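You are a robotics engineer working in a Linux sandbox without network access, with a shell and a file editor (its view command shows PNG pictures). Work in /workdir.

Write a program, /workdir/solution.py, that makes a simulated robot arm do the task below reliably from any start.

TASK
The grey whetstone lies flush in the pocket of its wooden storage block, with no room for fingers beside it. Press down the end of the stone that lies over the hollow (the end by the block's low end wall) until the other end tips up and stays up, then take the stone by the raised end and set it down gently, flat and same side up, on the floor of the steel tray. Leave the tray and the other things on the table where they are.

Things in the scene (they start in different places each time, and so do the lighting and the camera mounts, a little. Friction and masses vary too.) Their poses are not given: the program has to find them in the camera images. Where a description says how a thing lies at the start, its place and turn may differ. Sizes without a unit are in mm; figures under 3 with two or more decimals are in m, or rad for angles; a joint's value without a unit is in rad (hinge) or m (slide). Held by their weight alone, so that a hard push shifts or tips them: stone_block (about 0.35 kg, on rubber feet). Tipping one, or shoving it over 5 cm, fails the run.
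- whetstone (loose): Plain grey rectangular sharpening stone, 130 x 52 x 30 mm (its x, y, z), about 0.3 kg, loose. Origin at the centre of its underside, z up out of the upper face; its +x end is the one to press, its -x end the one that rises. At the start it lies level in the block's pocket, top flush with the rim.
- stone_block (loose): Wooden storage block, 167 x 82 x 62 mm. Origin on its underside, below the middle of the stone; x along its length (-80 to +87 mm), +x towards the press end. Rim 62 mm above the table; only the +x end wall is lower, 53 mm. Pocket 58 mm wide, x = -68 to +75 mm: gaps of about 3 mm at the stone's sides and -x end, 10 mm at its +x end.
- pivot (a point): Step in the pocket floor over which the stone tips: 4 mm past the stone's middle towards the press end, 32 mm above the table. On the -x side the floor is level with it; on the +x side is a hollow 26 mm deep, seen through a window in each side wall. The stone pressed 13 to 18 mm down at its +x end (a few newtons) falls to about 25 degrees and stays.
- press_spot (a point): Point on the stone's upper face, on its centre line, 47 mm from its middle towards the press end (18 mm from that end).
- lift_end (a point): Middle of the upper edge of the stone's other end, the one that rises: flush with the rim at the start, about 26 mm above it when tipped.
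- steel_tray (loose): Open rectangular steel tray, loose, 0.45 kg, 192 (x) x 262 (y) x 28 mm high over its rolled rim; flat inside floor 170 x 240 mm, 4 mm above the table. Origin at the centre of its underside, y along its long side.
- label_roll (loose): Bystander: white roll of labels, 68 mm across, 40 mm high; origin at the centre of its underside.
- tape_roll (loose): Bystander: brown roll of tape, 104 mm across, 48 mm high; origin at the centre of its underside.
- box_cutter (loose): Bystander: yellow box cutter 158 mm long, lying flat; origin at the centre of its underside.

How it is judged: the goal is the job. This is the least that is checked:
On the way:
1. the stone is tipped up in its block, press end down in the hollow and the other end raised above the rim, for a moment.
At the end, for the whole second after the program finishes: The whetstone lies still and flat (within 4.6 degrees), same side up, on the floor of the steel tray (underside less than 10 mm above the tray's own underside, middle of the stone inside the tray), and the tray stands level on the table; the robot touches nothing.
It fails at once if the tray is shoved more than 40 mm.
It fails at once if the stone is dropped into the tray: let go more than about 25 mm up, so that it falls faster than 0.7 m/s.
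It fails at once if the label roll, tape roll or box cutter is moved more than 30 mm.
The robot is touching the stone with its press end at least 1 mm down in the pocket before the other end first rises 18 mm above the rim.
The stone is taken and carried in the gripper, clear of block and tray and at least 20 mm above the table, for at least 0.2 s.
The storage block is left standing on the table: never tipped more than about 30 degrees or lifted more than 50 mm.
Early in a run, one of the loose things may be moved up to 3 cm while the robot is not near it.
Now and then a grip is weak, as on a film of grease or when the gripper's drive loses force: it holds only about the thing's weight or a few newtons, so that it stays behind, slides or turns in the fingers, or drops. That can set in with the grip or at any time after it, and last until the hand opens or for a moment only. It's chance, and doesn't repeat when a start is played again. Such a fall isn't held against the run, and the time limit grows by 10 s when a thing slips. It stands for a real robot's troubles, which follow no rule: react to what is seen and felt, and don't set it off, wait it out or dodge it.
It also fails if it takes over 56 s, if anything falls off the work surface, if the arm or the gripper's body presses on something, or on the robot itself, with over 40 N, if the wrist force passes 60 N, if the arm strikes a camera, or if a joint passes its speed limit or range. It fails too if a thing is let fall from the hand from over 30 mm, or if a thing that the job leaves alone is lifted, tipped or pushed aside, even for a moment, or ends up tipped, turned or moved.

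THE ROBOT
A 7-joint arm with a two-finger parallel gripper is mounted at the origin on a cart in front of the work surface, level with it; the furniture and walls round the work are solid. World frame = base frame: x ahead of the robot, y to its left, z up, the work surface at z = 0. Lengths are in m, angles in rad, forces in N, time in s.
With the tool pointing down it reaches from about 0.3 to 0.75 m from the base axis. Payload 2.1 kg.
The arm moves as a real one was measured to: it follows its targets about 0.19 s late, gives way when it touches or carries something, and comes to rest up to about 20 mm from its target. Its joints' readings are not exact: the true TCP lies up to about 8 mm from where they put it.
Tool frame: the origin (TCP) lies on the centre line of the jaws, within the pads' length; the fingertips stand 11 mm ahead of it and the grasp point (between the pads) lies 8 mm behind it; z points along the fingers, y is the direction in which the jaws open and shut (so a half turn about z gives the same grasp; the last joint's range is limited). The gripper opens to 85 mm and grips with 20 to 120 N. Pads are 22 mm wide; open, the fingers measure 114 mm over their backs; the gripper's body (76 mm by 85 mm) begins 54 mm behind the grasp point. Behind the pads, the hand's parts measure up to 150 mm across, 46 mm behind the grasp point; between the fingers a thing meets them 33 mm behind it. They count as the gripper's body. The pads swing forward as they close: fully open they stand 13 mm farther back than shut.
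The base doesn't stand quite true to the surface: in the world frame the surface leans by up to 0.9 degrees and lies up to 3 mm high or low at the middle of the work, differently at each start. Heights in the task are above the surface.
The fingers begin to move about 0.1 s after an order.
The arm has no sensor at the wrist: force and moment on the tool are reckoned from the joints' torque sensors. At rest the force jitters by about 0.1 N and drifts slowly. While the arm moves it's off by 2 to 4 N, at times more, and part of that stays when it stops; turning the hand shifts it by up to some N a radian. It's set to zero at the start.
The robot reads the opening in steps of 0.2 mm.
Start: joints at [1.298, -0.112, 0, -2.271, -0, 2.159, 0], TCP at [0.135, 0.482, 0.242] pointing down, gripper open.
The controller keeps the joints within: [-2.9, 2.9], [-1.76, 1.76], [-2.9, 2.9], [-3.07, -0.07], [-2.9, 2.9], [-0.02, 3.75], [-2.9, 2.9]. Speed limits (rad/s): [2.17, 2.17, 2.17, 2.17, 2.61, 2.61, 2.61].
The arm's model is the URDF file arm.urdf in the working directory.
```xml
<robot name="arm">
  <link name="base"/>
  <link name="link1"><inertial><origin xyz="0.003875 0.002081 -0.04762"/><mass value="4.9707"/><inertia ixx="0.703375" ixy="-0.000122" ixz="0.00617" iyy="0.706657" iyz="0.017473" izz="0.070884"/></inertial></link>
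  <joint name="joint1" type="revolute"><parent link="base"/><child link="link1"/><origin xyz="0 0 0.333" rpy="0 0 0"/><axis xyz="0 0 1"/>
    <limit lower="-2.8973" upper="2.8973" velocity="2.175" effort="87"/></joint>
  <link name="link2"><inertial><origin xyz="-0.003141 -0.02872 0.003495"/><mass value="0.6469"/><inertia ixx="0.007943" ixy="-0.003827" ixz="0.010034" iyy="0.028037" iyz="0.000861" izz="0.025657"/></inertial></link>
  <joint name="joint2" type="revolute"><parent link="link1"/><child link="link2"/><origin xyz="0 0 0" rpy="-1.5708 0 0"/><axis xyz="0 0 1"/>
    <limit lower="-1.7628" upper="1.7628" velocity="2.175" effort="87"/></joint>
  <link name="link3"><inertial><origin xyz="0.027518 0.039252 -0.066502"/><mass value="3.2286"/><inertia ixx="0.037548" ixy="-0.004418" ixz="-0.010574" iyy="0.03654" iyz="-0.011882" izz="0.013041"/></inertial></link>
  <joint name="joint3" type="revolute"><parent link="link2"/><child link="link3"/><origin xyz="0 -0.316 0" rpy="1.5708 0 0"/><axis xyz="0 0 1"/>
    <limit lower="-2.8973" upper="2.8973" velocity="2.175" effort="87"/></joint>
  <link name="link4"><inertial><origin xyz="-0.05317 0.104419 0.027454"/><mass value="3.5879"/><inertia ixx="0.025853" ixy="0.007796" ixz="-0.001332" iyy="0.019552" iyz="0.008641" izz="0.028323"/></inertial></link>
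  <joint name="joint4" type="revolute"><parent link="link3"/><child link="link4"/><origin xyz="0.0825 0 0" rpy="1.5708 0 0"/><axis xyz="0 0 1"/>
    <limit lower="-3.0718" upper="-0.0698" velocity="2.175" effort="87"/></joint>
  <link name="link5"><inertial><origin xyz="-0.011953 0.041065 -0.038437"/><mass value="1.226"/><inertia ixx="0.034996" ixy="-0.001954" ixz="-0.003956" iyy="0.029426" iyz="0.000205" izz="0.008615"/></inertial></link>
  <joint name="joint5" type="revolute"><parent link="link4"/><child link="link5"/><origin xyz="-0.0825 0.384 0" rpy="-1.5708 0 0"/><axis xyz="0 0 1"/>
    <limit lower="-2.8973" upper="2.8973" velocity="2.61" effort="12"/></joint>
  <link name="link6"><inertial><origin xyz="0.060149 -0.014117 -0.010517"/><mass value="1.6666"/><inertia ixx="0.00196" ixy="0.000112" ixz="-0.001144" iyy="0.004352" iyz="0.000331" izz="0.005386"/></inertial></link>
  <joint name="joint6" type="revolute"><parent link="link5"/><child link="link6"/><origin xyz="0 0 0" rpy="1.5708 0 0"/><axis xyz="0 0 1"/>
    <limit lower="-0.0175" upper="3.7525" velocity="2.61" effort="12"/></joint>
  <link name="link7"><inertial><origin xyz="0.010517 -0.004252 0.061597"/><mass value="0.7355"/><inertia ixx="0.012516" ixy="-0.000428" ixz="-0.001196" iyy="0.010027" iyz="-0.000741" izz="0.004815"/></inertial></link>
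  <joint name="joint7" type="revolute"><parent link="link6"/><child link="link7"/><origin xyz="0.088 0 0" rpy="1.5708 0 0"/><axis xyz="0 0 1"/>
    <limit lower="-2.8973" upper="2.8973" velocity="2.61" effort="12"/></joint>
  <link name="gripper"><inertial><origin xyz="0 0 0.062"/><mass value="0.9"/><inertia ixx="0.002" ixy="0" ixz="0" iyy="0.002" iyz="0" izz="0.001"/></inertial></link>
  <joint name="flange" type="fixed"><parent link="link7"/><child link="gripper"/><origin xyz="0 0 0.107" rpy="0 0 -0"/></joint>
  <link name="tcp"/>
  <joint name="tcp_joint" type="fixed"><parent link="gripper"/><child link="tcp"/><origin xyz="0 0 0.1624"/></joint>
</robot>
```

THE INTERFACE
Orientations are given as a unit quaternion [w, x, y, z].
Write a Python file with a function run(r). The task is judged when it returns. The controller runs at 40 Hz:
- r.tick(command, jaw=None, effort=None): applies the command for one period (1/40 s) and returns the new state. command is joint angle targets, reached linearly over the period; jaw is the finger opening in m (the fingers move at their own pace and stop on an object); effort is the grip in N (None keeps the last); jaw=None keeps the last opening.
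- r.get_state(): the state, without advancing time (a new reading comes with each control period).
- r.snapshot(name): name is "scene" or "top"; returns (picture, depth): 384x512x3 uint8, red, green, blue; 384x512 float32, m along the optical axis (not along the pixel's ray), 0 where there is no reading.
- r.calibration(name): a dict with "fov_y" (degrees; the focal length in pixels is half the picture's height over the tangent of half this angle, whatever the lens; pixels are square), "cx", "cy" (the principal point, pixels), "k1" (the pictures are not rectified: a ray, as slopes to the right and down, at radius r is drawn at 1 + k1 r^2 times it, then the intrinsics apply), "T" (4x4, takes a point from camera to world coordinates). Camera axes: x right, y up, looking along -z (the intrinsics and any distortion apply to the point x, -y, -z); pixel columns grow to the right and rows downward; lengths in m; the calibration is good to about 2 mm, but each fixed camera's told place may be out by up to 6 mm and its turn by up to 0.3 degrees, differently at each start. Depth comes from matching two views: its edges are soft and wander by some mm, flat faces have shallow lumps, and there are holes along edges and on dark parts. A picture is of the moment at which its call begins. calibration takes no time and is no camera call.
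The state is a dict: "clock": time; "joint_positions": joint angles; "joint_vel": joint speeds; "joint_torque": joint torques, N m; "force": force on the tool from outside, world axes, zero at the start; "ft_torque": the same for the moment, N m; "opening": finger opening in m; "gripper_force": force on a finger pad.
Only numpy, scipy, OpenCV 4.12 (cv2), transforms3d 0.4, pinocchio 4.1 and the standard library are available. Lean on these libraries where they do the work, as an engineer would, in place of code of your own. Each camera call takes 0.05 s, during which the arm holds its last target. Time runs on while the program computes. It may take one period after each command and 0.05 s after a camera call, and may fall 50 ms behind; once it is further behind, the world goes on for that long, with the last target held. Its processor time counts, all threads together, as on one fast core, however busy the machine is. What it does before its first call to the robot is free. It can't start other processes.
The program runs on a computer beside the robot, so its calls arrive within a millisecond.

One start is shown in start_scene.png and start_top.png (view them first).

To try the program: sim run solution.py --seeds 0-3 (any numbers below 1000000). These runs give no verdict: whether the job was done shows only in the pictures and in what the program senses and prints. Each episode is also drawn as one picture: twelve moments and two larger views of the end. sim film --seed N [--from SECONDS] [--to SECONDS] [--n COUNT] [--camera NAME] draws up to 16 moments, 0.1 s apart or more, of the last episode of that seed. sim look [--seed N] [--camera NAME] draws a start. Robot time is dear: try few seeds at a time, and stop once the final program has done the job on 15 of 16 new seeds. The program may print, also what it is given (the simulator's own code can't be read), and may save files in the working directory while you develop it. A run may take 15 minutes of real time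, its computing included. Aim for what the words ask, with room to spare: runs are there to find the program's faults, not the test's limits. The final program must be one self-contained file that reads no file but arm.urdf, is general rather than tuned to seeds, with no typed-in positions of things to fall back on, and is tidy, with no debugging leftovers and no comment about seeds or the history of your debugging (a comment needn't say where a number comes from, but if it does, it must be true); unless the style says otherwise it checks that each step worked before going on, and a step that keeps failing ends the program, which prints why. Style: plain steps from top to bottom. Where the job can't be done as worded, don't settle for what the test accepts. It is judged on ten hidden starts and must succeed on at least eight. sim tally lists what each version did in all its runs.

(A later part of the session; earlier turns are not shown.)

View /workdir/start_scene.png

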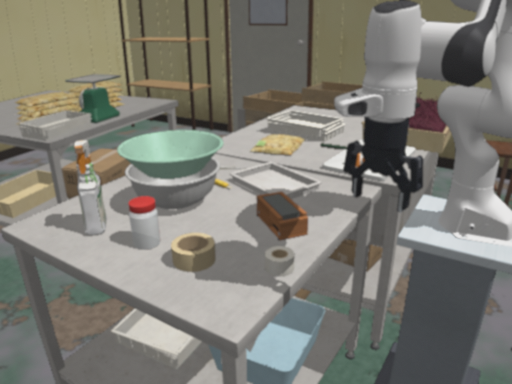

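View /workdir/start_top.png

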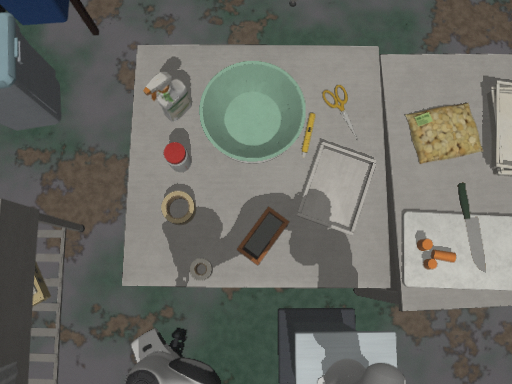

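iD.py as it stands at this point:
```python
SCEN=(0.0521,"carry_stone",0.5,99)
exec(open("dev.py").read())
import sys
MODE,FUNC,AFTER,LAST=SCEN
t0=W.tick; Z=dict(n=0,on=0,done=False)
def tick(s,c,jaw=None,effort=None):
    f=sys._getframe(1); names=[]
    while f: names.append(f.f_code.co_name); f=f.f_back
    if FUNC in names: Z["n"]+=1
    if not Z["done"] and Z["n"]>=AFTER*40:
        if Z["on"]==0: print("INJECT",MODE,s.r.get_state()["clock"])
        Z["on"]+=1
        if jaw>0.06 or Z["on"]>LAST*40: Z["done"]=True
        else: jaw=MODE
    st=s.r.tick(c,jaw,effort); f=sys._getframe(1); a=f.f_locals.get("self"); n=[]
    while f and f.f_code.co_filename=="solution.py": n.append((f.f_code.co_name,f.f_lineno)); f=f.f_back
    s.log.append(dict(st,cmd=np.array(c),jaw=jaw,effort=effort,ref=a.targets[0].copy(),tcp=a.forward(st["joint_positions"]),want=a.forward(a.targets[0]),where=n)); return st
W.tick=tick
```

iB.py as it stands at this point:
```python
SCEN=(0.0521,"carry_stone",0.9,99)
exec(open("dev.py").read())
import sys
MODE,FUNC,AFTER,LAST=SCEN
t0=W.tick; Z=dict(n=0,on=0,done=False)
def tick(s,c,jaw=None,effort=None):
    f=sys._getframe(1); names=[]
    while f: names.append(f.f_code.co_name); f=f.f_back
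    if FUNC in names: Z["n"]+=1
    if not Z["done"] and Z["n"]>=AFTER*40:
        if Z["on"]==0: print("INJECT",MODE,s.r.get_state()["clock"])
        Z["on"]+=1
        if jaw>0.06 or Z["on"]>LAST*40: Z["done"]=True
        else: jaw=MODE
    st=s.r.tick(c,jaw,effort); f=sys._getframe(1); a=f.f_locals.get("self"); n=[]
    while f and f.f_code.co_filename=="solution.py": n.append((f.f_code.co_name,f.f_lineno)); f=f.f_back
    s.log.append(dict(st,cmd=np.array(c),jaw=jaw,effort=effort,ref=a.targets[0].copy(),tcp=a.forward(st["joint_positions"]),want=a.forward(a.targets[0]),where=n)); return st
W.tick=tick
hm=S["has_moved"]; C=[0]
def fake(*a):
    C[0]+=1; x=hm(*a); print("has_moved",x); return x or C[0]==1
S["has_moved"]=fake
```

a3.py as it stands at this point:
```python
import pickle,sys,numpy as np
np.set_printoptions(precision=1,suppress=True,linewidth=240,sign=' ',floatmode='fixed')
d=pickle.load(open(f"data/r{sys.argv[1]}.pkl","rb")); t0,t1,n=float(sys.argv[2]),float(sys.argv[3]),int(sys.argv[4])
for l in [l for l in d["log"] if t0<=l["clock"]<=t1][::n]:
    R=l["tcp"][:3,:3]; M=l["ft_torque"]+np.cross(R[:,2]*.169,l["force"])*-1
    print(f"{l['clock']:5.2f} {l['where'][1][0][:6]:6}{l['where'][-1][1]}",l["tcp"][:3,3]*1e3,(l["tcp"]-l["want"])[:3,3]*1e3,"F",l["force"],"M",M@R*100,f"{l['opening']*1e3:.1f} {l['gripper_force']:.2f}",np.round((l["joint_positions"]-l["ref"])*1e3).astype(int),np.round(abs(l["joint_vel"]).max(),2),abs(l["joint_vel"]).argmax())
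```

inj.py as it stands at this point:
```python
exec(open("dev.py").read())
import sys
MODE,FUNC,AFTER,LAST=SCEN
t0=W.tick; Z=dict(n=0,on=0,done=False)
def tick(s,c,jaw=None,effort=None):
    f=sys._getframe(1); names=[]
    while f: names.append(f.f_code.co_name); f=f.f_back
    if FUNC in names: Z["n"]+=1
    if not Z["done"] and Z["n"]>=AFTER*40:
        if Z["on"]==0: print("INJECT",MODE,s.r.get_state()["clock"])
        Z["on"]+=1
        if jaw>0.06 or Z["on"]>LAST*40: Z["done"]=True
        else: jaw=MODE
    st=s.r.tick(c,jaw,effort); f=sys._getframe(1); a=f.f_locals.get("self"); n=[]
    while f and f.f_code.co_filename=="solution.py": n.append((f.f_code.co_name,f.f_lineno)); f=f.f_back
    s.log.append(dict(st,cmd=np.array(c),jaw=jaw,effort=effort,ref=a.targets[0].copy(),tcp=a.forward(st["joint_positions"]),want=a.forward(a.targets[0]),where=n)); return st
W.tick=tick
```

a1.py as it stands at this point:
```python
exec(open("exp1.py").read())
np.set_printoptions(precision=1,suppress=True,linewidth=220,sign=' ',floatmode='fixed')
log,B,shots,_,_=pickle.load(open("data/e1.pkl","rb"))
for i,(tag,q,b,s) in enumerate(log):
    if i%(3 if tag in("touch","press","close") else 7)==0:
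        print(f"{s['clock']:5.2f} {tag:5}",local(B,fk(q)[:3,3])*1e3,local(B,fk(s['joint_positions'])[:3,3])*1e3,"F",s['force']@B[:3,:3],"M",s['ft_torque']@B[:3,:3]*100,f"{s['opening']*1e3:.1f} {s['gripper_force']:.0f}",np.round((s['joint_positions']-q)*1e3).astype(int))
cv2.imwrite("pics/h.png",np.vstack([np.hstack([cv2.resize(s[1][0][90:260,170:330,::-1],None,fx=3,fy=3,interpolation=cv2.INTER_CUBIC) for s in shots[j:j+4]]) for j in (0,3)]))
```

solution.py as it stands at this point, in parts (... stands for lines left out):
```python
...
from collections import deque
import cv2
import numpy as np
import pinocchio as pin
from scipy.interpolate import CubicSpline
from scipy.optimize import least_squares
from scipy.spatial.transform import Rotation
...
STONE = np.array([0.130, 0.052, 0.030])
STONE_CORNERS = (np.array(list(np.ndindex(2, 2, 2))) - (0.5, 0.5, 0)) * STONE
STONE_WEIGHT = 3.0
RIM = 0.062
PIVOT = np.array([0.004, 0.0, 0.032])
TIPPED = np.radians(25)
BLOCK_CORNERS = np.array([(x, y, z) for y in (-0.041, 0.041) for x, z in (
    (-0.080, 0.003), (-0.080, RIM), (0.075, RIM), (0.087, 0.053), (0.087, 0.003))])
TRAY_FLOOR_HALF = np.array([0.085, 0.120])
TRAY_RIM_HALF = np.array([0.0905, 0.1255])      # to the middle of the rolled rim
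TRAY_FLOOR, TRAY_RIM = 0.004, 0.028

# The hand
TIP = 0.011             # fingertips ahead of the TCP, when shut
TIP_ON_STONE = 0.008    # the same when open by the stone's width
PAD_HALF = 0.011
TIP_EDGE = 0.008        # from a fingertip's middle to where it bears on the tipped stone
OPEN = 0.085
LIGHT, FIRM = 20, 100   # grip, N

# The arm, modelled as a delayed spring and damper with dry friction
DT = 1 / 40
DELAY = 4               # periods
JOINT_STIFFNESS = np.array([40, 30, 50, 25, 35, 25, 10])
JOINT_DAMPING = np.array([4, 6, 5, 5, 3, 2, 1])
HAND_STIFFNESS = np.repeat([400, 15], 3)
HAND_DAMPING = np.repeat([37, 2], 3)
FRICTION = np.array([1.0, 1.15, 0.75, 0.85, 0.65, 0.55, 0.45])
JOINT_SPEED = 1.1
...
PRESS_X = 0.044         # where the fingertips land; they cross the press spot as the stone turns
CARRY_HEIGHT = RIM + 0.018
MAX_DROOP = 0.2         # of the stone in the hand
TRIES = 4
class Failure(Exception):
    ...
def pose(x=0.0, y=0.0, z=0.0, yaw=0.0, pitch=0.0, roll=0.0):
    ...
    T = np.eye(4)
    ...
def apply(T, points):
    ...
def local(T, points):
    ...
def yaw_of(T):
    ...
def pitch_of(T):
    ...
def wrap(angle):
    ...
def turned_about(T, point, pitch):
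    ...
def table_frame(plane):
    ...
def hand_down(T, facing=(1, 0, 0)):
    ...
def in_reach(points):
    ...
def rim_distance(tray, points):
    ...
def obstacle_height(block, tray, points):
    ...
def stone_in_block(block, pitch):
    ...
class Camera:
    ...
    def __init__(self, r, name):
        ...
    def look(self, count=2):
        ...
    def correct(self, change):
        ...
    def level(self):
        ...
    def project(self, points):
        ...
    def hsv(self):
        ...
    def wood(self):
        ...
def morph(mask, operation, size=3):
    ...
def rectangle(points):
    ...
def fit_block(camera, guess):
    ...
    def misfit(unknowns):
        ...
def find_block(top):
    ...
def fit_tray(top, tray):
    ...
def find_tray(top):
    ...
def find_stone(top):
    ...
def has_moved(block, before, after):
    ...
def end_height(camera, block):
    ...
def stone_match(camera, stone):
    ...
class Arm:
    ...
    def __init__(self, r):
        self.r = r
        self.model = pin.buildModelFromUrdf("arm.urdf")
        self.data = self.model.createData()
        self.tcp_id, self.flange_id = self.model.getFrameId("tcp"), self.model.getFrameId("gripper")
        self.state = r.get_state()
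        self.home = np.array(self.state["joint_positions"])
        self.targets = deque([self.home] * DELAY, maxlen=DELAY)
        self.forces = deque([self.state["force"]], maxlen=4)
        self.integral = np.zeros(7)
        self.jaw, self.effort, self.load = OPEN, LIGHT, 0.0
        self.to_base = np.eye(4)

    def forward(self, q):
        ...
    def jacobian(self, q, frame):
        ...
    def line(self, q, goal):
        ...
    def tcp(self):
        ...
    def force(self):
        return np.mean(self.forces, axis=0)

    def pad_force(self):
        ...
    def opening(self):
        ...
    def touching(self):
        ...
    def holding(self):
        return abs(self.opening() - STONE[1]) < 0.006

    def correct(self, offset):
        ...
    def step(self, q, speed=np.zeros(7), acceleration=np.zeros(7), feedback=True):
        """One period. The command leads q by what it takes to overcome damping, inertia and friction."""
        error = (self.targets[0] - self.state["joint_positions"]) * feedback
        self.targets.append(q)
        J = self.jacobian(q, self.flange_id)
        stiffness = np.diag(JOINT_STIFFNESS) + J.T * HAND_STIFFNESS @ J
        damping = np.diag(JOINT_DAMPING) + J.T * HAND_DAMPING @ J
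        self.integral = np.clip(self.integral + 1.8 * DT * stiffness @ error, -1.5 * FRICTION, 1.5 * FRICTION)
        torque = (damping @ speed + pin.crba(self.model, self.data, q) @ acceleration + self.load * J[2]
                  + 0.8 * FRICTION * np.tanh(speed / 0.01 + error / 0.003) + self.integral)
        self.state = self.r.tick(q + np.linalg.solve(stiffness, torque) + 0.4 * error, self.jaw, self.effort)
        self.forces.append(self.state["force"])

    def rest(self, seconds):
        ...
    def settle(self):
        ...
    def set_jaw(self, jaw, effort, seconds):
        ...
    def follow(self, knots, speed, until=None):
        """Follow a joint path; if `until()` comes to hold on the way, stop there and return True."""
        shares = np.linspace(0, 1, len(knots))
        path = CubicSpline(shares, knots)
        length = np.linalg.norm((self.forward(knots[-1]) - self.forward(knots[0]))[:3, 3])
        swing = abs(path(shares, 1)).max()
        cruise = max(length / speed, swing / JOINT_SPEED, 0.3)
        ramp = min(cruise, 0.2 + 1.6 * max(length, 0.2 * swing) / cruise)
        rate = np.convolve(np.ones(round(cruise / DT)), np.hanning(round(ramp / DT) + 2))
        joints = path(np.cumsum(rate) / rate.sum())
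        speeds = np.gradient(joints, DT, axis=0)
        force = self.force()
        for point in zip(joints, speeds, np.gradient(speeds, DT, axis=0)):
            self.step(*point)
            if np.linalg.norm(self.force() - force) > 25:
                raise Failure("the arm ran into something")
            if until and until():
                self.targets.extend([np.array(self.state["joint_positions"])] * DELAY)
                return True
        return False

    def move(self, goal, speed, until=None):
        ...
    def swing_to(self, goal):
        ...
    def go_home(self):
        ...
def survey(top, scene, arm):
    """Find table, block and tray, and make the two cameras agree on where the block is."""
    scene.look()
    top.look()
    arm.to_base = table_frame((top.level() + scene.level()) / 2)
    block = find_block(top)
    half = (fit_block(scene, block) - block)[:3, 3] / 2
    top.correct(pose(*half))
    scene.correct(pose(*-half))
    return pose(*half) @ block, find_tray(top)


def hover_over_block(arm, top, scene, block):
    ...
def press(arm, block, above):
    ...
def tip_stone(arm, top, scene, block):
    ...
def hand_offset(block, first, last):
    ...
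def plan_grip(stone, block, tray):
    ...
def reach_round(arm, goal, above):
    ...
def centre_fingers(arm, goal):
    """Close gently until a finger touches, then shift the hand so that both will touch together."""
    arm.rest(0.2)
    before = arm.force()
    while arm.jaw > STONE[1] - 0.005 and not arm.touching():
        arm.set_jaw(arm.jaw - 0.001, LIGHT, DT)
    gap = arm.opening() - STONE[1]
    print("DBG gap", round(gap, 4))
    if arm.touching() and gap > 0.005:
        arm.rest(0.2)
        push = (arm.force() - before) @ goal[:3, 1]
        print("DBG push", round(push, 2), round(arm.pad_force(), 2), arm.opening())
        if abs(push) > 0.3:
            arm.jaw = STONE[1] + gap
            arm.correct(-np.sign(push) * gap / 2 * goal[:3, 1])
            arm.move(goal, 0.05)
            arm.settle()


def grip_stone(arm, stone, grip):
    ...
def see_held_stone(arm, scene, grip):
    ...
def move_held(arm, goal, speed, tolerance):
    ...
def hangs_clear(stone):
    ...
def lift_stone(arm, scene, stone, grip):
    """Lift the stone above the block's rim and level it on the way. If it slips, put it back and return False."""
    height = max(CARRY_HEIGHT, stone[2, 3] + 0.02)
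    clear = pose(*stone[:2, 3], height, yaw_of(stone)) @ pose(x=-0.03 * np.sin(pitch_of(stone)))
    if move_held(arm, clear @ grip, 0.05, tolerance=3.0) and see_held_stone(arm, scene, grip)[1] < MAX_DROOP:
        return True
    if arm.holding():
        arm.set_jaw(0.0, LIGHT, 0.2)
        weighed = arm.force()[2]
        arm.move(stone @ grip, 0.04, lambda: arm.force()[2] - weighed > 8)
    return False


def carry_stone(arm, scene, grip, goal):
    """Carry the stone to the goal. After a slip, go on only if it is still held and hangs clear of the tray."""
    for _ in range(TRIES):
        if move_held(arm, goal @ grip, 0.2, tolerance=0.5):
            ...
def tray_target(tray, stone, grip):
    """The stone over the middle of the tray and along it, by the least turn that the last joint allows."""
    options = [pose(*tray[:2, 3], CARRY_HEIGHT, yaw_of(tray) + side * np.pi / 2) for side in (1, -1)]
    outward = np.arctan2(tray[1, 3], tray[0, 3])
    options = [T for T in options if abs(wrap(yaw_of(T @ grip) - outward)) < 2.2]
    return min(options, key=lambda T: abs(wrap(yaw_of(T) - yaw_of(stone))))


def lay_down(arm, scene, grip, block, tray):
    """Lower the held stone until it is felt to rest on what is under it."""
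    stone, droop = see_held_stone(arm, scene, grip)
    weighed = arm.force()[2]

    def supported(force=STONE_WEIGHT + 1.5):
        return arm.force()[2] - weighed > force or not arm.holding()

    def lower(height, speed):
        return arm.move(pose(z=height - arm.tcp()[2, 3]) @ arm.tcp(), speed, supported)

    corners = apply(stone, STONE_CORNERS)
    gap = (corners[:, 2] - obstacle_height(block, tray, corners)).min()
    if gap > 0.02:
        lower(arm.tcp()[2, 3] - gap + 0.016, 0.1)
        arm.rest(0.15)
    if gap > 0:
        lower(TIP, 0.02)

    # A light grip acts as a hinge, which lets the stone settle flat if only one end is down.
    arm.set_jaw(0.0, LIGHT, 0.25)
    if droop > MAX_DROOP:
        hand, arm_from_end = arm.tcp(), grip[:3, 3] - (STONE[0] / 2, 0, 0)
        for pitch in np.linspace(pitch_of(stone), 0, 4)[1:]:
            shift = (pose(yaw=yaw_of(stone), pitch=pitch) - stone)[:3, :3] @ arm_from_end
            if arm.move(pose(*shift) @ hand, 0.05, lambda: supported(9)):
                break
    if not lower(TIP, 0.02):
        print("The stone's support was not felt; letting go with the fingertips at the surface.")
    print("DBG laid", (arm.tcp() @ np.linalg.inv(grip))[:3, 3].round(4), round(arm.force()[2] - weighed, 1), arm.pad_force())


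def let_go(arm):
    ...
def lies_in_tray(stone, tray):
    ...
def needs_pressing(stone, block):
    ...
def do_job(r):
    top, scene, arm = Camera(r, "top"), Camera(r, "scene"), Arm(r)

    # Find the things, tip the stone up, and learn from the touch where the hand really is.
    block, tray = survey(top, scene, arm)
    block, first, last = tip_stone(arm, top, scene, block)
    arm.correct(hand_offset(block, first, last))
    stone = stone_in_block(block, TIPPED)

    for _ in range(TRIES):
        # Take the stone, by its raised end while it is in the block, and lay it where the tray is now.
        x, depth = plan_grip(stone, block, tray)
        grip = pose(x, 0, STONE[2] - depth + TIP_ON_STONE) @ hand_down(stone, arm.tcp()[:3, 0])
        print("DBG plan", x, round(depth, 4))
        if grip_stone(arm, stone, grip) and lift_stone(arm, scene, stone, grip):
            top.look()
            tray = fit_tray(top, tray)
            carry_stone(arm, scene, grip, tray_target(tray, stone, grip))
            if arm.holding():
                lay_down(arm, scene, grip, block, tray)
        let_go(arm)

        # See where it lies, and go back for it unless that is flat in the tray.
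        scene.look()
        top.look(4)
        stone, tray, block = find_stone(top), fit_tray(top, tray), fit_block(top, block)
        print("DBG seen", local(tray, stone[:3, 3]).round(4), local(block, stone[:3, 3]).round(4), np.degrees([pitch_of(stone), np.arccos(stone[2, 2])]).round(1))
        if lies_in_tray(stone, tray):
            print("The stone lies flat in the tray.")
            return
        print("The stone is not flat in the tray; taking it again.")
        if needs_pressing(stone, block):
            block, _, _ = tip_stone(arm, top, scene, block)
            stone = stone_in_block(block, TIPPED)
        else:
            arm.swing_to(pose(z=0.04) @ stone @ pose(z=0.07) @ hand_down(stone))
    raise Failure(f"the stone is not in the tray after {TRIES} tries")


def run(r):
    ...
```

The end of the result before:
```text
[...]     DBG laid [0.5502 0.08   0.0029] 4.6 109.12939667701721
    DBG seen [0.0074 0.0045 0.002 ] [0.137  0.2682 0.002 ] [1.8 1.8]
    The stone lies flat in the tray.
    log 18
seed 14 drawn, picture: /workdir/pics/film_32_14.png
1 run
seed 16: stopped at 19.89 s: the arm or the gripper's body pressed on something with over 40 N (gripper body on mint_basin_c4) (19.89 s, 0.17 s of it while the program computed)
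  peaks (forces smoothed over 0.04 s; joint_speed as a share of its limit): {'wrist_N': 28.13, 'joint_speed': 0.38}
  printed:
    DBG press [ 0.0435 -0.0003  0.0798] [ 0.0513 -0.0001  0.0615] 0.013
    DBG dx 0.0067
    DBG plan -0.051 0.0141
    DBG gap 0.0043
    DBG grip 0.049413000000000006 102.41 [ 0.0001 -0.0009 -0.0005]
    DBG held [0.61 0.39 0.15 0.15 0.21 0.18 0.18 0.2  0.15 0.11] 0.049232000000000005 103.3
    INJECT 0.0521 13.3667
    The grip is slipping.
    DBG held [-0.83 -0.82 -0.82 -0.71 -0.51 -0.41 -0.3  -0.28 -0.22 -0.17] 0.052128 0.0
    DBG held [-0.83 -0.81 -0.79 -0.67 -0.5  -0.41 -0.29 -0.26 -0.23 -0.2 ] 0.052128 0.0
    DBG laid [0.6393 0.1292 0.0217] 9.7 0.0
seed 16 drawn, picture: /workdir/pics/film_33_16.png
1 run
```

```bash
cd /workdir; cat > a10.py <<'E'
import pickle,numpy as np,itertools,glob
np.set_printoptions(precision=2,suppress=True,linewidth=200,sign=' ',floatmode='fixed')
for k in range(4,len(glob.glob("data/r*.pkl"))):
    L=pickle.load(open(f"data/r{k}.pkl","rb"))["log"]
    for c,g in itertools.groupby(L,lambda l:any(w[0]=="centre_fingers" for w in l["where"]) and l["where"][1][0]=="rest"):
        g=list(g)
        if not c or g[-1]["opening"]<.0535: continue
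        R=g[0]["tcp"][:3,:3]; i=[l["gripper_force"]>.05 for l in g].index(True)
        m=lambda a,key:np.mean([l[key] for l in a],0)
        a,a2,b=g[4:8],g[i-4:i],g[-4:]
        print(k,round(g[i]["opening"]*1e3),"pad",round(g[-1]["gripper_force"],2),"F",(m(b,"force")-m(a,"force"))@R,"F2",((m(b,"force")-m(a2,"force"))@R)[1:2],"M",(m(b,"ft_torque")-m(a2,"ft_torque"))@R,"d",(g[-1]["tcp"]-g[i-2]["tcp"])[:3,3]@R*1e3,"tau",m(b,"joint_torque")-m(a2,"joint_torque"))
E
python3 a10.py
```

```text
4 54 pad 0.16 F [ 0.30  0.08  0.66] F2 [ 0.14] M [-0.02 -0.00 -0.01] d [ 0.03 -0.00 -0.02] tau [ 0.01  0.01  0.03  0.00  0.00  0.01  0.02]
5 66 pad 0.28 F [-0.57 -0.68 -0.76] F2 [-0.51] M [ 0.12 -0.14 -0.01] d [ 0.39 -1.25 -0.74] tau [-0.15  0.25 -0.16 -0.31 -0.03 -0.10 -0.00]
6 54 pad 0.46 F [-0.12 -0.19 -0.69] F2 [-0.36] M [ 0.08  0.02  0.01] d [ 0.02  0.02 -0.01] tau [-0.02  0.00 -0.02 -0.00 -0.01 -0.00 -0.01]
7 66 pad 0.69 F [ 0.34 -1.98 -1.21] F2 [-1.68] M [ 0.42  0.09  0.01] d [ 0.44 -0.68 -0.25] tau [-0.25  0.29 -0.23 -0.33  0.04 -0.19  0.02]
7 55 pad 0.35 F [ 0.57  0.09 -0.06] F2 [ 0.15] M [-0.04  0.03  0.00] d [-0.03 -0.04  0.01] tau [ 0.01 -0.00  0.01 -0.00 -0.01 -0.00  0.01]
8 66 pad 0.6 F [ 0.73  1.58 -0.62] F2 [ 1.27] M [-0.33  0.04  0.01] d [ 0.54  0.37 -0.22] tau [ 0.02 -0.07  0.02 -0.12 -0.00 -0.04  0.00]
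10 59 pad 0.77 F [ 0.24  1.51 -1.26] F2 [ 1.38] M [-0.41  0.17 -0.03] d [ 0.62  0.11 -0.18] tau [-0.03  0.10 -0.02 -0.05  0.01 -0.05  0.01]
12 58 pad 0.33 F [ 0.17 -1.04 -0.13] F2 [-0.95] M [ 0.20 -0.02  0.01] d [ 0.34 -0.73 -0.43] tau [ 0.21  0.08  0.22 -0.26  0.00 -0.04 -0.01]
13 66 pad 0.43 F [ 0.48 -1.60 -1.29] F2 [-1.60] M [ 0.23  0.01 -0.01] d [ 0.32 -1.18 -0.76] tau [ 0.25  0.48  0.28 -0.70  0.02 -0.13  0.01]
14 58 pad 0.36 F [-0.79 -0.51 -0.33] F2 [-0.45] M [ 0.27 -0.09  0.00] d [ 0.50 -0.93 -0.54] tau [-0.04  0.15 -0.02 -0.19  0.01 -0.09 -0.00]
17 65 pad 0.57 F [-0.05 -1.39 -0.75] F2 [-1.24] M [ 0.26  0.05 -0.00] d [ 0.23 -1.00 -0.63] tau [ 0.04 -0.31 -0.00  0.09 -0.04  0.00  0.03]
17 54 pad 0.68 F [-0.01 -0.13 -0.42] F2 [-0.25] M [ 0.11 -0.02  0.00] d [ 0.01  0.02  0.00] tau [-0.00  0.04  0.00 -0.04  0.00 -0.01  0.00]
18 62 pad 0.5 F [ 0.69  0.04 -0.88] F2 [ 0.81] M [-0.30  0.16 -0.02] d [ 0.13  0.07 -0.04] tau [-0.09 -0.04 -0.08  0.08  0.02  0.01  0.01]
18 70 pad 0.38 F [-0.27  0.10 -0.46] F2 [ 0.25] M [-0.18 -0.01  0.00] d [-0.02  0.24 -0.03] tau [-0.04 -0.04 -0.03  0.04  0.01 -0.01 -0.01]
```

```bash
cd /workdir; cat > ed7.py <<'E'
exec(open("ed1.py").read().split("rep('''")[0])
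rep('''self.forces = deque([self.state["force"]], maxlen=4)''','''self.wrenches = deque([np.zeros(6)] * 16, maxlen=16)''')
rep('''        return np.mean(self.forces, axis=0)
''','''        """Force on the hand, averaged over 0.1 s."""
        return np.mean(list(self.wrenches)[-4:], axis=0)[:3]

    def side_push(self):
        """Force on the fingers along the jaws, from both the force and the moment that it makes."""
        force, moment = np.mean(list(self.wrenches)[-4:], axis=0).reshape(2, 3) @ self.tcp()[:3, :3]
        return (force[1] - moment[0] / LEVER) / 2
''')
rep("LIGHT, FIRM =","LEVER = 0.25            # moment sensed per force on the fingertips\nLIGHT, FIRM =")
rep('''self.forces.append(self.state["force"])''','''self.wrenches.append(np.r_[self.state["force"], self.state["ft_torque"]])''')
rep('''        force = self.force()
        for point''','''        for point''')
rep("np.linalg.norm(self.force() - force) > 25","np.linalg.norm(self.force() - self.wrenches[0][:3]) > 20")
rep("return abs(self.opening() - STONE[1]) < 0.006","return self.touching() and abs(self.opening() - STONE[1]) < 0.006")
between("    before = arm.force()\n    while","            arm.jaw = STONE[1] + gap",'''    before = arm.side_push()
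    while arm.jaw > STONE[1] - 0.005 and not arm.touching():
        before = arm.side_push()
        arm.set_jaw(arm.jaw - 0.001, LIGHT, DT)
    gap = arm.opening() - STONE[1]
    print("DBG gap", round(gap, 4))
    if arm.touching() and gap > 0.005:
        arm.rest(0.2)
        push = arm.side_push() - before
        print("DBG push", round(push, 2), round(arm.pad_force(), 2), arm.opening())
        if abs(push) > 0.25:
''')
rep("def lay_down(arm, scene, grip, block, tray):","def lay_down(arm, scene, grip, block, tray, tall):")
rep("lay_down(arm, scene, grip, block, tray)\n","lay_down(arm, scene, grip, block, tray, tall)\n")
between("    weighed = arm.force()[2]\n\n    def supported","    def lower",'''    weighed = arm.force()

    def supported():
        return arm.force()[2] - weighed[2] > STONE_WEIGHT + 1.5 or not arm.holding()

    def blocked():
        return np.linalg.norm(arm.force() - weighed) > 9 or not arm.holding()

''')
between("        hand, arm_from_end","    if not lower(TIP",'''        hand, lever = arm.tcp(), grip[:3, 3] - (STONE[0] / 2, 0, 0)
        for pitch in np.linspace(pitch_of(stone), 0, 5)[1:]:
            goal = pose(*(pose(yaw=yaw_of(stone), pitch=pitch) - stone)[:3, :3] @ lever) @ hand
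            too_near = (np.linalg.norm(tall - goal[:2, 3], axis=1) < HAND_RADIUS).any()
            if too_near or arm.move(goal, 0.05, blocked):
                break
''')
rep("LEVER = 0.25 ","HAND_RADIUS = 0.075\nLEVER = 0.25 ")
rep('''    """Find table, block and tray, and make the two cameras agree on where the block is."""''','''    """Find block, tray and the places of tall things, and make the two cameras agree on the block."""''')
rep("    return pose(*half) @ block, find_tray(top)\n","""    tall = morph(in_reach(top.points) & (top.points[..., 2] > 0.09), cv2.MORPH_OPEN) > 0
    return pose(*half) @ block, find_tray(top), top.points[tall][:, :2]
""")
rep("block, tray = survey(","block, tray, tall = survey(")
open("solution.py","w").write(s)
E
python3 ed7.py; sed -i 's/else: jaw=MODE/elif Z["on"]>8 and MODE<.053 and s.r.get_state()["gripper_force"]==0: Z["done"]=True\n        else: jaw=MODE/' inj.py
mk(){ echo "SCEN=$2" > $1.py; cat inj.py >> $1.py; }
mk iB '(0.0517,"carry_stone",0.9,99)'; mk iD '(0.0517,"carry_stone",0.5,99)'
sim run iD.py --seeds 16; sim run iB.py --seeds 17
```

```text
seed 16: ran (21.41 s, 0.43 s of it while the program computed)
  peaks (forces smoothed over 0.04 s; joint_speed as a share of its limit): {'wrist_N': 6.5, 'joint_speed': 0.37}
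  printed:
    DBG press [ 0.0435 -0.0002  0.0799] [ 0.0513 -0.      0.0618] 0.0149
    DBG dx 0.006
    DBG plan -0.051 0.0141
    DBG gap 0.0032
    DBG grip 0.049413000000000006 104.13 [ 0.0002 -0.001  -0.0005]
    DBG held [0.64 0.47 0.18 0.13 0.19 0.16 0.15 0.16 0.12 0.1 ] 0.049232000000000005 103.69
    INJECT 0.0517 13.5333
    The grip is slipping.
    DBG held [0.17 0.31 0.65 0.56 0.37 0.25 0.17 0.12 0.1  0.08] 0.051766 9.8
    DBG held [-0.18  0.08  0.3   0.53  0.27  0.08  0.06  0.01 -0.04 -0.05] 0.051766 9.7
    Traceback (most recent call last):
      File "<string>", line 16, in run
      File "solution.py", line 740, in run
        do_job(r)
        ~~~~~~^^^
      File "solution.py", line 718, in do_job
        lay_down(arm, scene, grip, block, tray, tall)
        ~~~~~~~~^^^^^^^^^^^^^^^^^^^^^^^^^^^^^^^^^^^^^
      File "solution.py", line 675, in lay_down
        print("DBG laid", (arm.tcp() @ np.linalg.inv(grip))[:3, 3].round(4), round(arm.force()[2] - weighed, 1), arm.pad_force())
                                                                             ~~~~~^^^^^^^^^^^^^^^^^^^^^^^^^^^^^
    TypeError: type numpy.ndarray doesn't define __round__ method
    
    log 19
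seed 16 drawn, picture: /workdir/pics/film_34_16.png
1 run
seed 17: ran (19.25 s, 0.45 s of it while the program computed)
  peaks (forces smoothed over 0.04 s; joint_speed as a share of its limit): {'wrist_N': 10.14, 'joint_speed': 0.38}
  printed:
    DBG press [0.0434 0.     0.0784] [0.0518 0.0001 0.0609] 0.0165
    DBG dx 0.0044
    DBG plan -0.051 0.0141
    DBG gap 0.0043
    DBG grip 0.049413000000000006 103.37 [ 0.0006  0.     -0.0001]
    DBG held [0.69 0.41 0.19 0.21 0.21 0.19 0.19 0.2  0.17 0.14] 0.049413000000000006 103.81
    INJECT 0.0517 14.325
    The grip is slipping.
    DBG held [-0.47 -0.41 -0.3  -0.09  0.12  0.29  0.72  0.42  0.26  0.19] 0.051766 9.49
    DBG held [-0.52 -0.46 -0.4  -0.17 -0.    0.14  0.4   0.25  0.21  0.14] 0.051766 9.49
    Traceback (most recent call last):
      File "<string>", line 16, in run
      File "solution.py", line 740, in run
        do_job(r)
        ~~~~~~^^^
      File "solution.py", line 718, in do_job
        lay_down(arm, scene, grip, block, tray, tall)
        ~~~~~~~~^^^^^^^^^^^^^^^^^^^^^^^^^^^^^^^^^^^^^
      File "solution.py", line 675, in lay_down
        print("DBG laid", (arm.tcp() @ np.linalg.inv(grip))[:3, 3].round(4), round(arm.force()[2] - weighed, 1), arm.pad_force())
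                                                                             ~~~~~^^^^^^^^^^^^^^^^^^^^^^^^^^^^^
    TypeError: type numpy.ndarray doesn't define __round__ method
    
    log 20
seed 17 drawn, picture: /workdir/pics/film_35_17.png
1 run
```

```bash
cd /workdir; sed -i 's/round(arm.force()\[2\] - weighed, 1)/(arm.force() - weighed).round(1)/' solution.py; wc -l solution.py; grep -c "^def " solution.py; grep "^def " solution.py | sort | uniq -d; python3 a3.py 19 13.3 22 8 | cut -c1-115; echo;  python3 a3.py 20 14.2 22 6 | cut -c1-115; sim film --seed 16 --from 13.4 --to 21 --n 8; sim film --seed 17 --from 14.2 --to 19 --n 8; python3 -c "
import cv2,glob,numpy as np
a=[cv2.imread(sorted(glob.glob(f'pics/part_*_{s}.png'))[-1]) for s in (16,17)]
o=np.vstack(a); print(o.shape)
t=[cv2.resize(o[i*225+60:i*225+170,j*300+80:j*300+230],None,fx=3,fy=3,interpolation=cv2.INTER_CUBIC) for i in range(4) for j in range(4)]
cv2.imwrite('pics/h.png',np.vstack([np.hstack(t[i:i+4]) for i in range(0,16,4)]))"
```

View /workdir/pics/h.png

```text
742 solution.py
44
13.31 follow740 [ 596.3  202.7  104.3] [ 1.1  0.2  0.4] F [-3.3  3.3 -2.6] M [ 6.2 -7.8 51.2] 49.2 103.69 [-1  1  1
13.51 follow740 [ 597.2  182.9  102.4] [ 1.8  0.6 -1.5] F [-2.7  2.2 -2.4] M [ -3.0 -13.4  38.1] 49.2 103.68 [  2  
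13.71 rest  740 [ 597.7  143.3  102.2] [  0.1 -10.3   0.2] F [-3.9  1.2 -2.4] M [  6.0 -15.1  52.1] 51.8 10.46 [-17
13.91 rest  740 [ 597.9  134.6  103.3] [  0.3 -19.0   1.3] F [-4.1  0.9 -1.9] M [ 10.3 -27.0  64.2] 51.8 9.87 [-33 
14.21 follow740 [ 594.7  150.5  103.7] [-2.9 -3.1  1.7] F [-3.8  0.2 -1.5] M [-14.6 -22.0  41.7] 51.8 9.81 [ -9 -13
14.41 follow740 [ 596.5  146.7  103.0] [-1.1  1.2  0.9] F [-4.9  3.5 -2.3] M [ -1.0 -20.4  69.2] 51.8 9.71 [-1 -3  
14.61 follow740 [ 599.2  117.6  101.1] [ 1.8  4.3 -1.4] F [-3.4  2.8 -2.0] M [ -2.1 -19.9  58.0] 51.8 9.69 [  5  13
14.81 follow740 [ 599.8   73.2  100.8] [ 2.6  0.1 -2.2] F [-2.7  1.8 -3.0] M [  9.6 -10.1  49.3] 51.8 9.69 [ 0 14  
15.01 follow740 [ 598.2   33.0  103.0] [ 1.2 -0.7 -0.5] F [-2.2  1.2 -3.1] M [ 18.9   0.2  42.3] 51.8 9.70 [-2  6  
15.21 follow740 [ 596.8   11.0  104.1] [-0.0  0.7  0.3] F [-2.9 -0.2 -2.5] M [13.9 -2.9 38.3] 51.8 9.70 [ 0  1  1  
15.51 follow740 [ 596.6    7.7  103.8] [-0.2  0.1 -0.1] F [-2.9  0.6 -3.5] M [ 20.1   3.2  40.6] 51.8 9.70 [-1  1  
15.71 follow740 [ 596.3    7.9  102.1] [-0.5  0.2  0.9] F [-2.9  0.3 -1.9] M [ 11.6 -11.7  43.4] 51.8 9.70 [-1 -2  
15.91 follow740 [ 595.9    8.5   93.7] [-0.8  0.7  2.1] F [-3.5  0.6 -2.4] M [  1.0 -20.5  50.8] 51.8 9.70 [-2 -5  
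16.11 rest  740 [ 595.9    8.5   89.5] [-0.7  0.6  0.7] F [-3.9 -0.5 -2.4] M [ -1.3 -22.0  45.7] 51.8 9.70 [-3 -2  
16.31 follow740 [ 595.9    8.4   89.4] [-0.7  0.6  0.6] F [-3.6  0.0 -2.4] M [  5.1 -13.6  42.7] 51.8 9.70 [-3 -2  
16.51 follow740 [ 596.2    8.4   87.1] [-0.4  0.5  0.7] F [-3.5  0.8 -2.8] M [11.4 -8.3 49.7] 51.8 9.70 [-3 -2  3 -
16.71 follow740 [ 596.5    8.3   82.8] [-0.0  0.4  0.4] F [-2.9  0.3 -2.4] M [  4.9 -10.6  39.9] 51.8 9.70 [-3 -1  
16.91 follow740 [ 596.7    8.4   78.5] [ 0.2  0.5  0.2] F [-3.8 -0.5 -0.9] M [ -7.3 -26.1  45.9] 51.8 9.70 [-3  0  
17.11 follow740 [ 596.7    8.4   74.6] [ 0.2  0.5  0.2] F [-3.4  0.9 -2.4] M [  4.7 -14.0  49.8] 51.8 9.70 [-2  0  
17.31 follow740 [ 596.6    8.2   70.6] [ 0.1  0.3  0.2] F [-4.1  1.0 -1.8] M [  0.6 -22.5  59.3] 51.8 9.70 [-2  0  
17.51 follow740 [ 596.9    8.4   68.5] [ 0.5  0.4  2.1] F [-3.5  1.1  1.3] M [ -5.5 -46.5  53.1] 51.8 9.94 [-2 -3  
17.71 follow740 [ 597.5    8.6   66.8] [ 1.1  0.5  4.4] F [-3.0  1.6  1.3] M [  0.4 -38.8  55.8] 51.8 9.97 [-2 -7  
17.91 follow740 [ 597.5    8.1   61.1] [ 1.1  0.0  2.7] F [-2.3  0.9  0.6] M [  1.7 -30.2  42.7] 51.8 9.94 [-1 -4  
18.11 follow740 [ 597.0    8.0   55.1] [ 0.7 -0.1  0.7] F [-2.8  1.3  1.2] M [ -5.4 -36.9  48.0] 51.8 9.91 [-2  0  
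18.31 rest  740 [ 596.8    8.1   51.7] [-0.2  0.1 -1.7] F [-3.0  0.4 -0.0] M [ -7.9 -35.1  42.5] 51.8 9.89 [ 1  3 -
18.51 follow740 [ 596.8    8.1   51.7] [-0.2  0.0 -1.8] F [-3.1  0.5  0.3] M [ -2.9 -36.3  45.6] 51.8 9.88 [ 1  3 -
18.71 follow740 [ 597.0    8.2   51.0] [-1.1 -0.1 -0.2] F [-3.3  0.2  1.0] M [-11.6 -40.3  41.9] 51.8 9.89 [ 0 -2  
18.91 follow740 [ 599.3    9.0   45.5] [-2.8 -0.2  1.9] F [-4.1  1.0 -0.6] M [  7.8 -29.5  55.6] 51.8 9.85 [  0 -10
19.11 follow740 [ 600.6    9.3   41.6] [-2.7 -0.2  0.3] F [-4.7  1.4 -0.1] M [  7.2 -41.2  67.5] 51.8 9.84 [ 0 -5  
19.31 follow740 [ 602.1    9.5   38.4] [-2.1 -0.2 -0.9] F [-5.3  1.9  0.0] M [  5.6 -43.2  73.9] 51.8 9.83 [-1 -2  
19.51 follow740 [ 606.2   10.3   32.3] [-1.5 -0.2 -0.1] F [-4.0  1.5  0.1] M [ -0.8 -46.5  59.2] 51.8 9.82 [ 0 -3  
19.71 follow740 [ 607.6   10.6   30.5] [-1.0 -0.0  0.2] F [-3.3  1.3  0.3] M [  2.3 -42.0  48.8] 51.8 9.84 [ 0 -2  
19.91 follow740 [ 608.8   10.6   30.2] [-0.6 -0.2  2.0] F [-4.0  1.7  4.9] M [ -9.3 -51.9  47.3] 51.8 10.18 [-1 -5 

14.20 follow740 [ 557.0  132.0  103.0] [ 1.7 -0.1 -0.9] F [ 2.5 -1.2 -2.2] M [  2.1 -84.0 -47.4] 49.4 103.89 [-3  9
14.35 follow740 [ 553.0  101.8  103.2] [ 1.0 -0.2 -0.7] F [ 3.0  0.4 -2.9] M [-37.5 -99.7 -54.5] 49.4 103.87 [-3  6
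14.50 rest  740 [ 549.1   72.5  103.1] [-1.3 -9.7 -0.0] F [ 3.1 -0.7 -1.9] M [   9.6 -120.5  -60.9] 51.8 11.58 [-14
14.65 rest  740 [ 548.0   61.0  103.4] [ -2.4 -21.2   0.3] F [ 4.4 -3.8 -5.8] M [ 42.3 -27.4 -62.8] 51.8 9.92 [-32 
15.00 rest  740 [ 547.9   78.5  104.7] [-2.5 -3.7  1.6] F [ 2.0  0.0 -2.9] M [-43.9 -66.6 -34.2] 51.8 9.29 [ -9 -12
15.15 rest  740 [ 547.9   78.5  104.6] [-2.5 -3.7  1.5] F [ 2.1  0.2 -2.8] M [-53.4 -72.1 -39.1] 51.8 9.30 [ -9 -12
15.30 follow740 [ 547.9   78.6  104.6] [-2.5 -3.7  1.5] F [ 1.4 -0.9 -2.9] M [-55.9 -69.9 -50.7] 51.8 9.31 [ -9 -12
15.45 follow740 [ 550.6   80.2  103.4] [-1.3 -1.7  1.2] F [ 0.8 -1.4 -1.8] M [ -0.9 -79.5 -41.9] 51.8 9.48 [ -6  -8
15.60 follow740 [ 556.2   81.3   99.8] [-1.2  0.6  1.5] F [ 1.1 -1.5 -0.9] M [-14.0 -94.0 -46.7] 51.8 9.66 [-3 -7  
15.75 follow740 [ 561.7   81.3   95.6] [-1.5  2.0  1.5] F [ 0.7 -0.9  0.1] M [ -6.5 -82.5 -29.0] 51.8 9.53 [-1 -6  
15.90 follow740 [ 566.8   81.4   92.1] [-1.4  3.2  1.5] F [ 1.3  0.0  0.7] M [-33.9 -94.9 -27.9] 51.8 9.47 [ 2 -5  
16.05 follow740 [ 568.3   81.2   91.2] [-0.8  3.2  1.1] F [ 0.2 -0.1  2.1] M [-16.0 -48.4  -2.0] 51.8 9.52 [ 2 -2  
16.20 follow740 [ 569.0   81.0   90.5] [-0.9  3.0  1.3] F [-0.5  0.5  2.1] M [-29.3 -45.4  -1.0] 51.8 9.51 [ 2 -3  
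16.35 follow740 [ 573.2   80.0   86.5] [-0.9  2.1  1.8] F [ 2.6  1.8  1.2] M [ -64.1 -132.3  -39.4] 51.8 9.53 [ 1 -
16.50 follow740 [ 578.5   78.9   80.9] [-0.6  1.2  1.7] F [ 2.9 -0.2  1.0] M [  -1.2 -142.5  -53.2] 51.8 9.59 [ 0 -
16.65 follow740 [ 583.5   78.4   74.7] [-0.5  0.8  0.8] F [ 2.6 -0.1  1.0] M [ -10.4 -132.9  -44.7] 51.8 9.64 [-1 -
16.80 follow740 [ 586.1   78.4   71.2] [-0.5  0.8  0.0] F [ 3.0  0.3  1.0] M [ -27.9 -140.9  -49.5] 51.8 9.64 [-1  
16.95 follow740 [ 586.2   78.3   71.1] [-0.5  0.8  0.1] F [ 2.4  0.4  1.2] M [ -29.8 -137.7  -49.0] 51.8 9.63 [-1  
17.10 follow740 [ 588.1   78.0   68.4] [-0.5  0.5  0.5] F [ 1.3  1.0  0.8] M [-27.1 -94.9 -24.0] 51.8 9.68 [-2 -1  
17.25 follow740 [ 592.0   77.3   62.4] [-0.2 -0.1  0.8] F [ 1.4 -0.7  0.6] M [ 28.7 -94.0 -29.3] 51.8 9.70 [-3 -1  
17.40 follow740 [ 595.7   77.1   55.5] [-0.2 -0.2  0.2] F [ 1.1  0.6 -0.8] M [  2.0 -76.1 -18.1] 51.8 9.69 [-2  0  
17.55 follow740 [ 599.4   76.7   53.6] [ 0.3 -0.5  3.8] F [-1.0  0.5  3.2] M [-40.1 -81.4 -12.3] 51.8 9.64 [-2 -8  
17.70 follow740 [ 599.7   76.6   53.6] [-0.0 -0.6  4.6] F [-1.0  0.8  4.4] M [-51.9 -56.4  -6.5] 51.8 9.71 [ -2 -10
17.85 follow740 [ 599.9   76.6   53.3] [ 0.1 -0.1 -0.1] F [-3.5  0.4 10.0] M [-41.6 -71.7  -2.4] 51.8 10.26 [ 0  0 
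picture: /workdir/pics/part_1_16.png
picture: /workdir/pics/part_2_17.png
(1800, 1200, 3)
```

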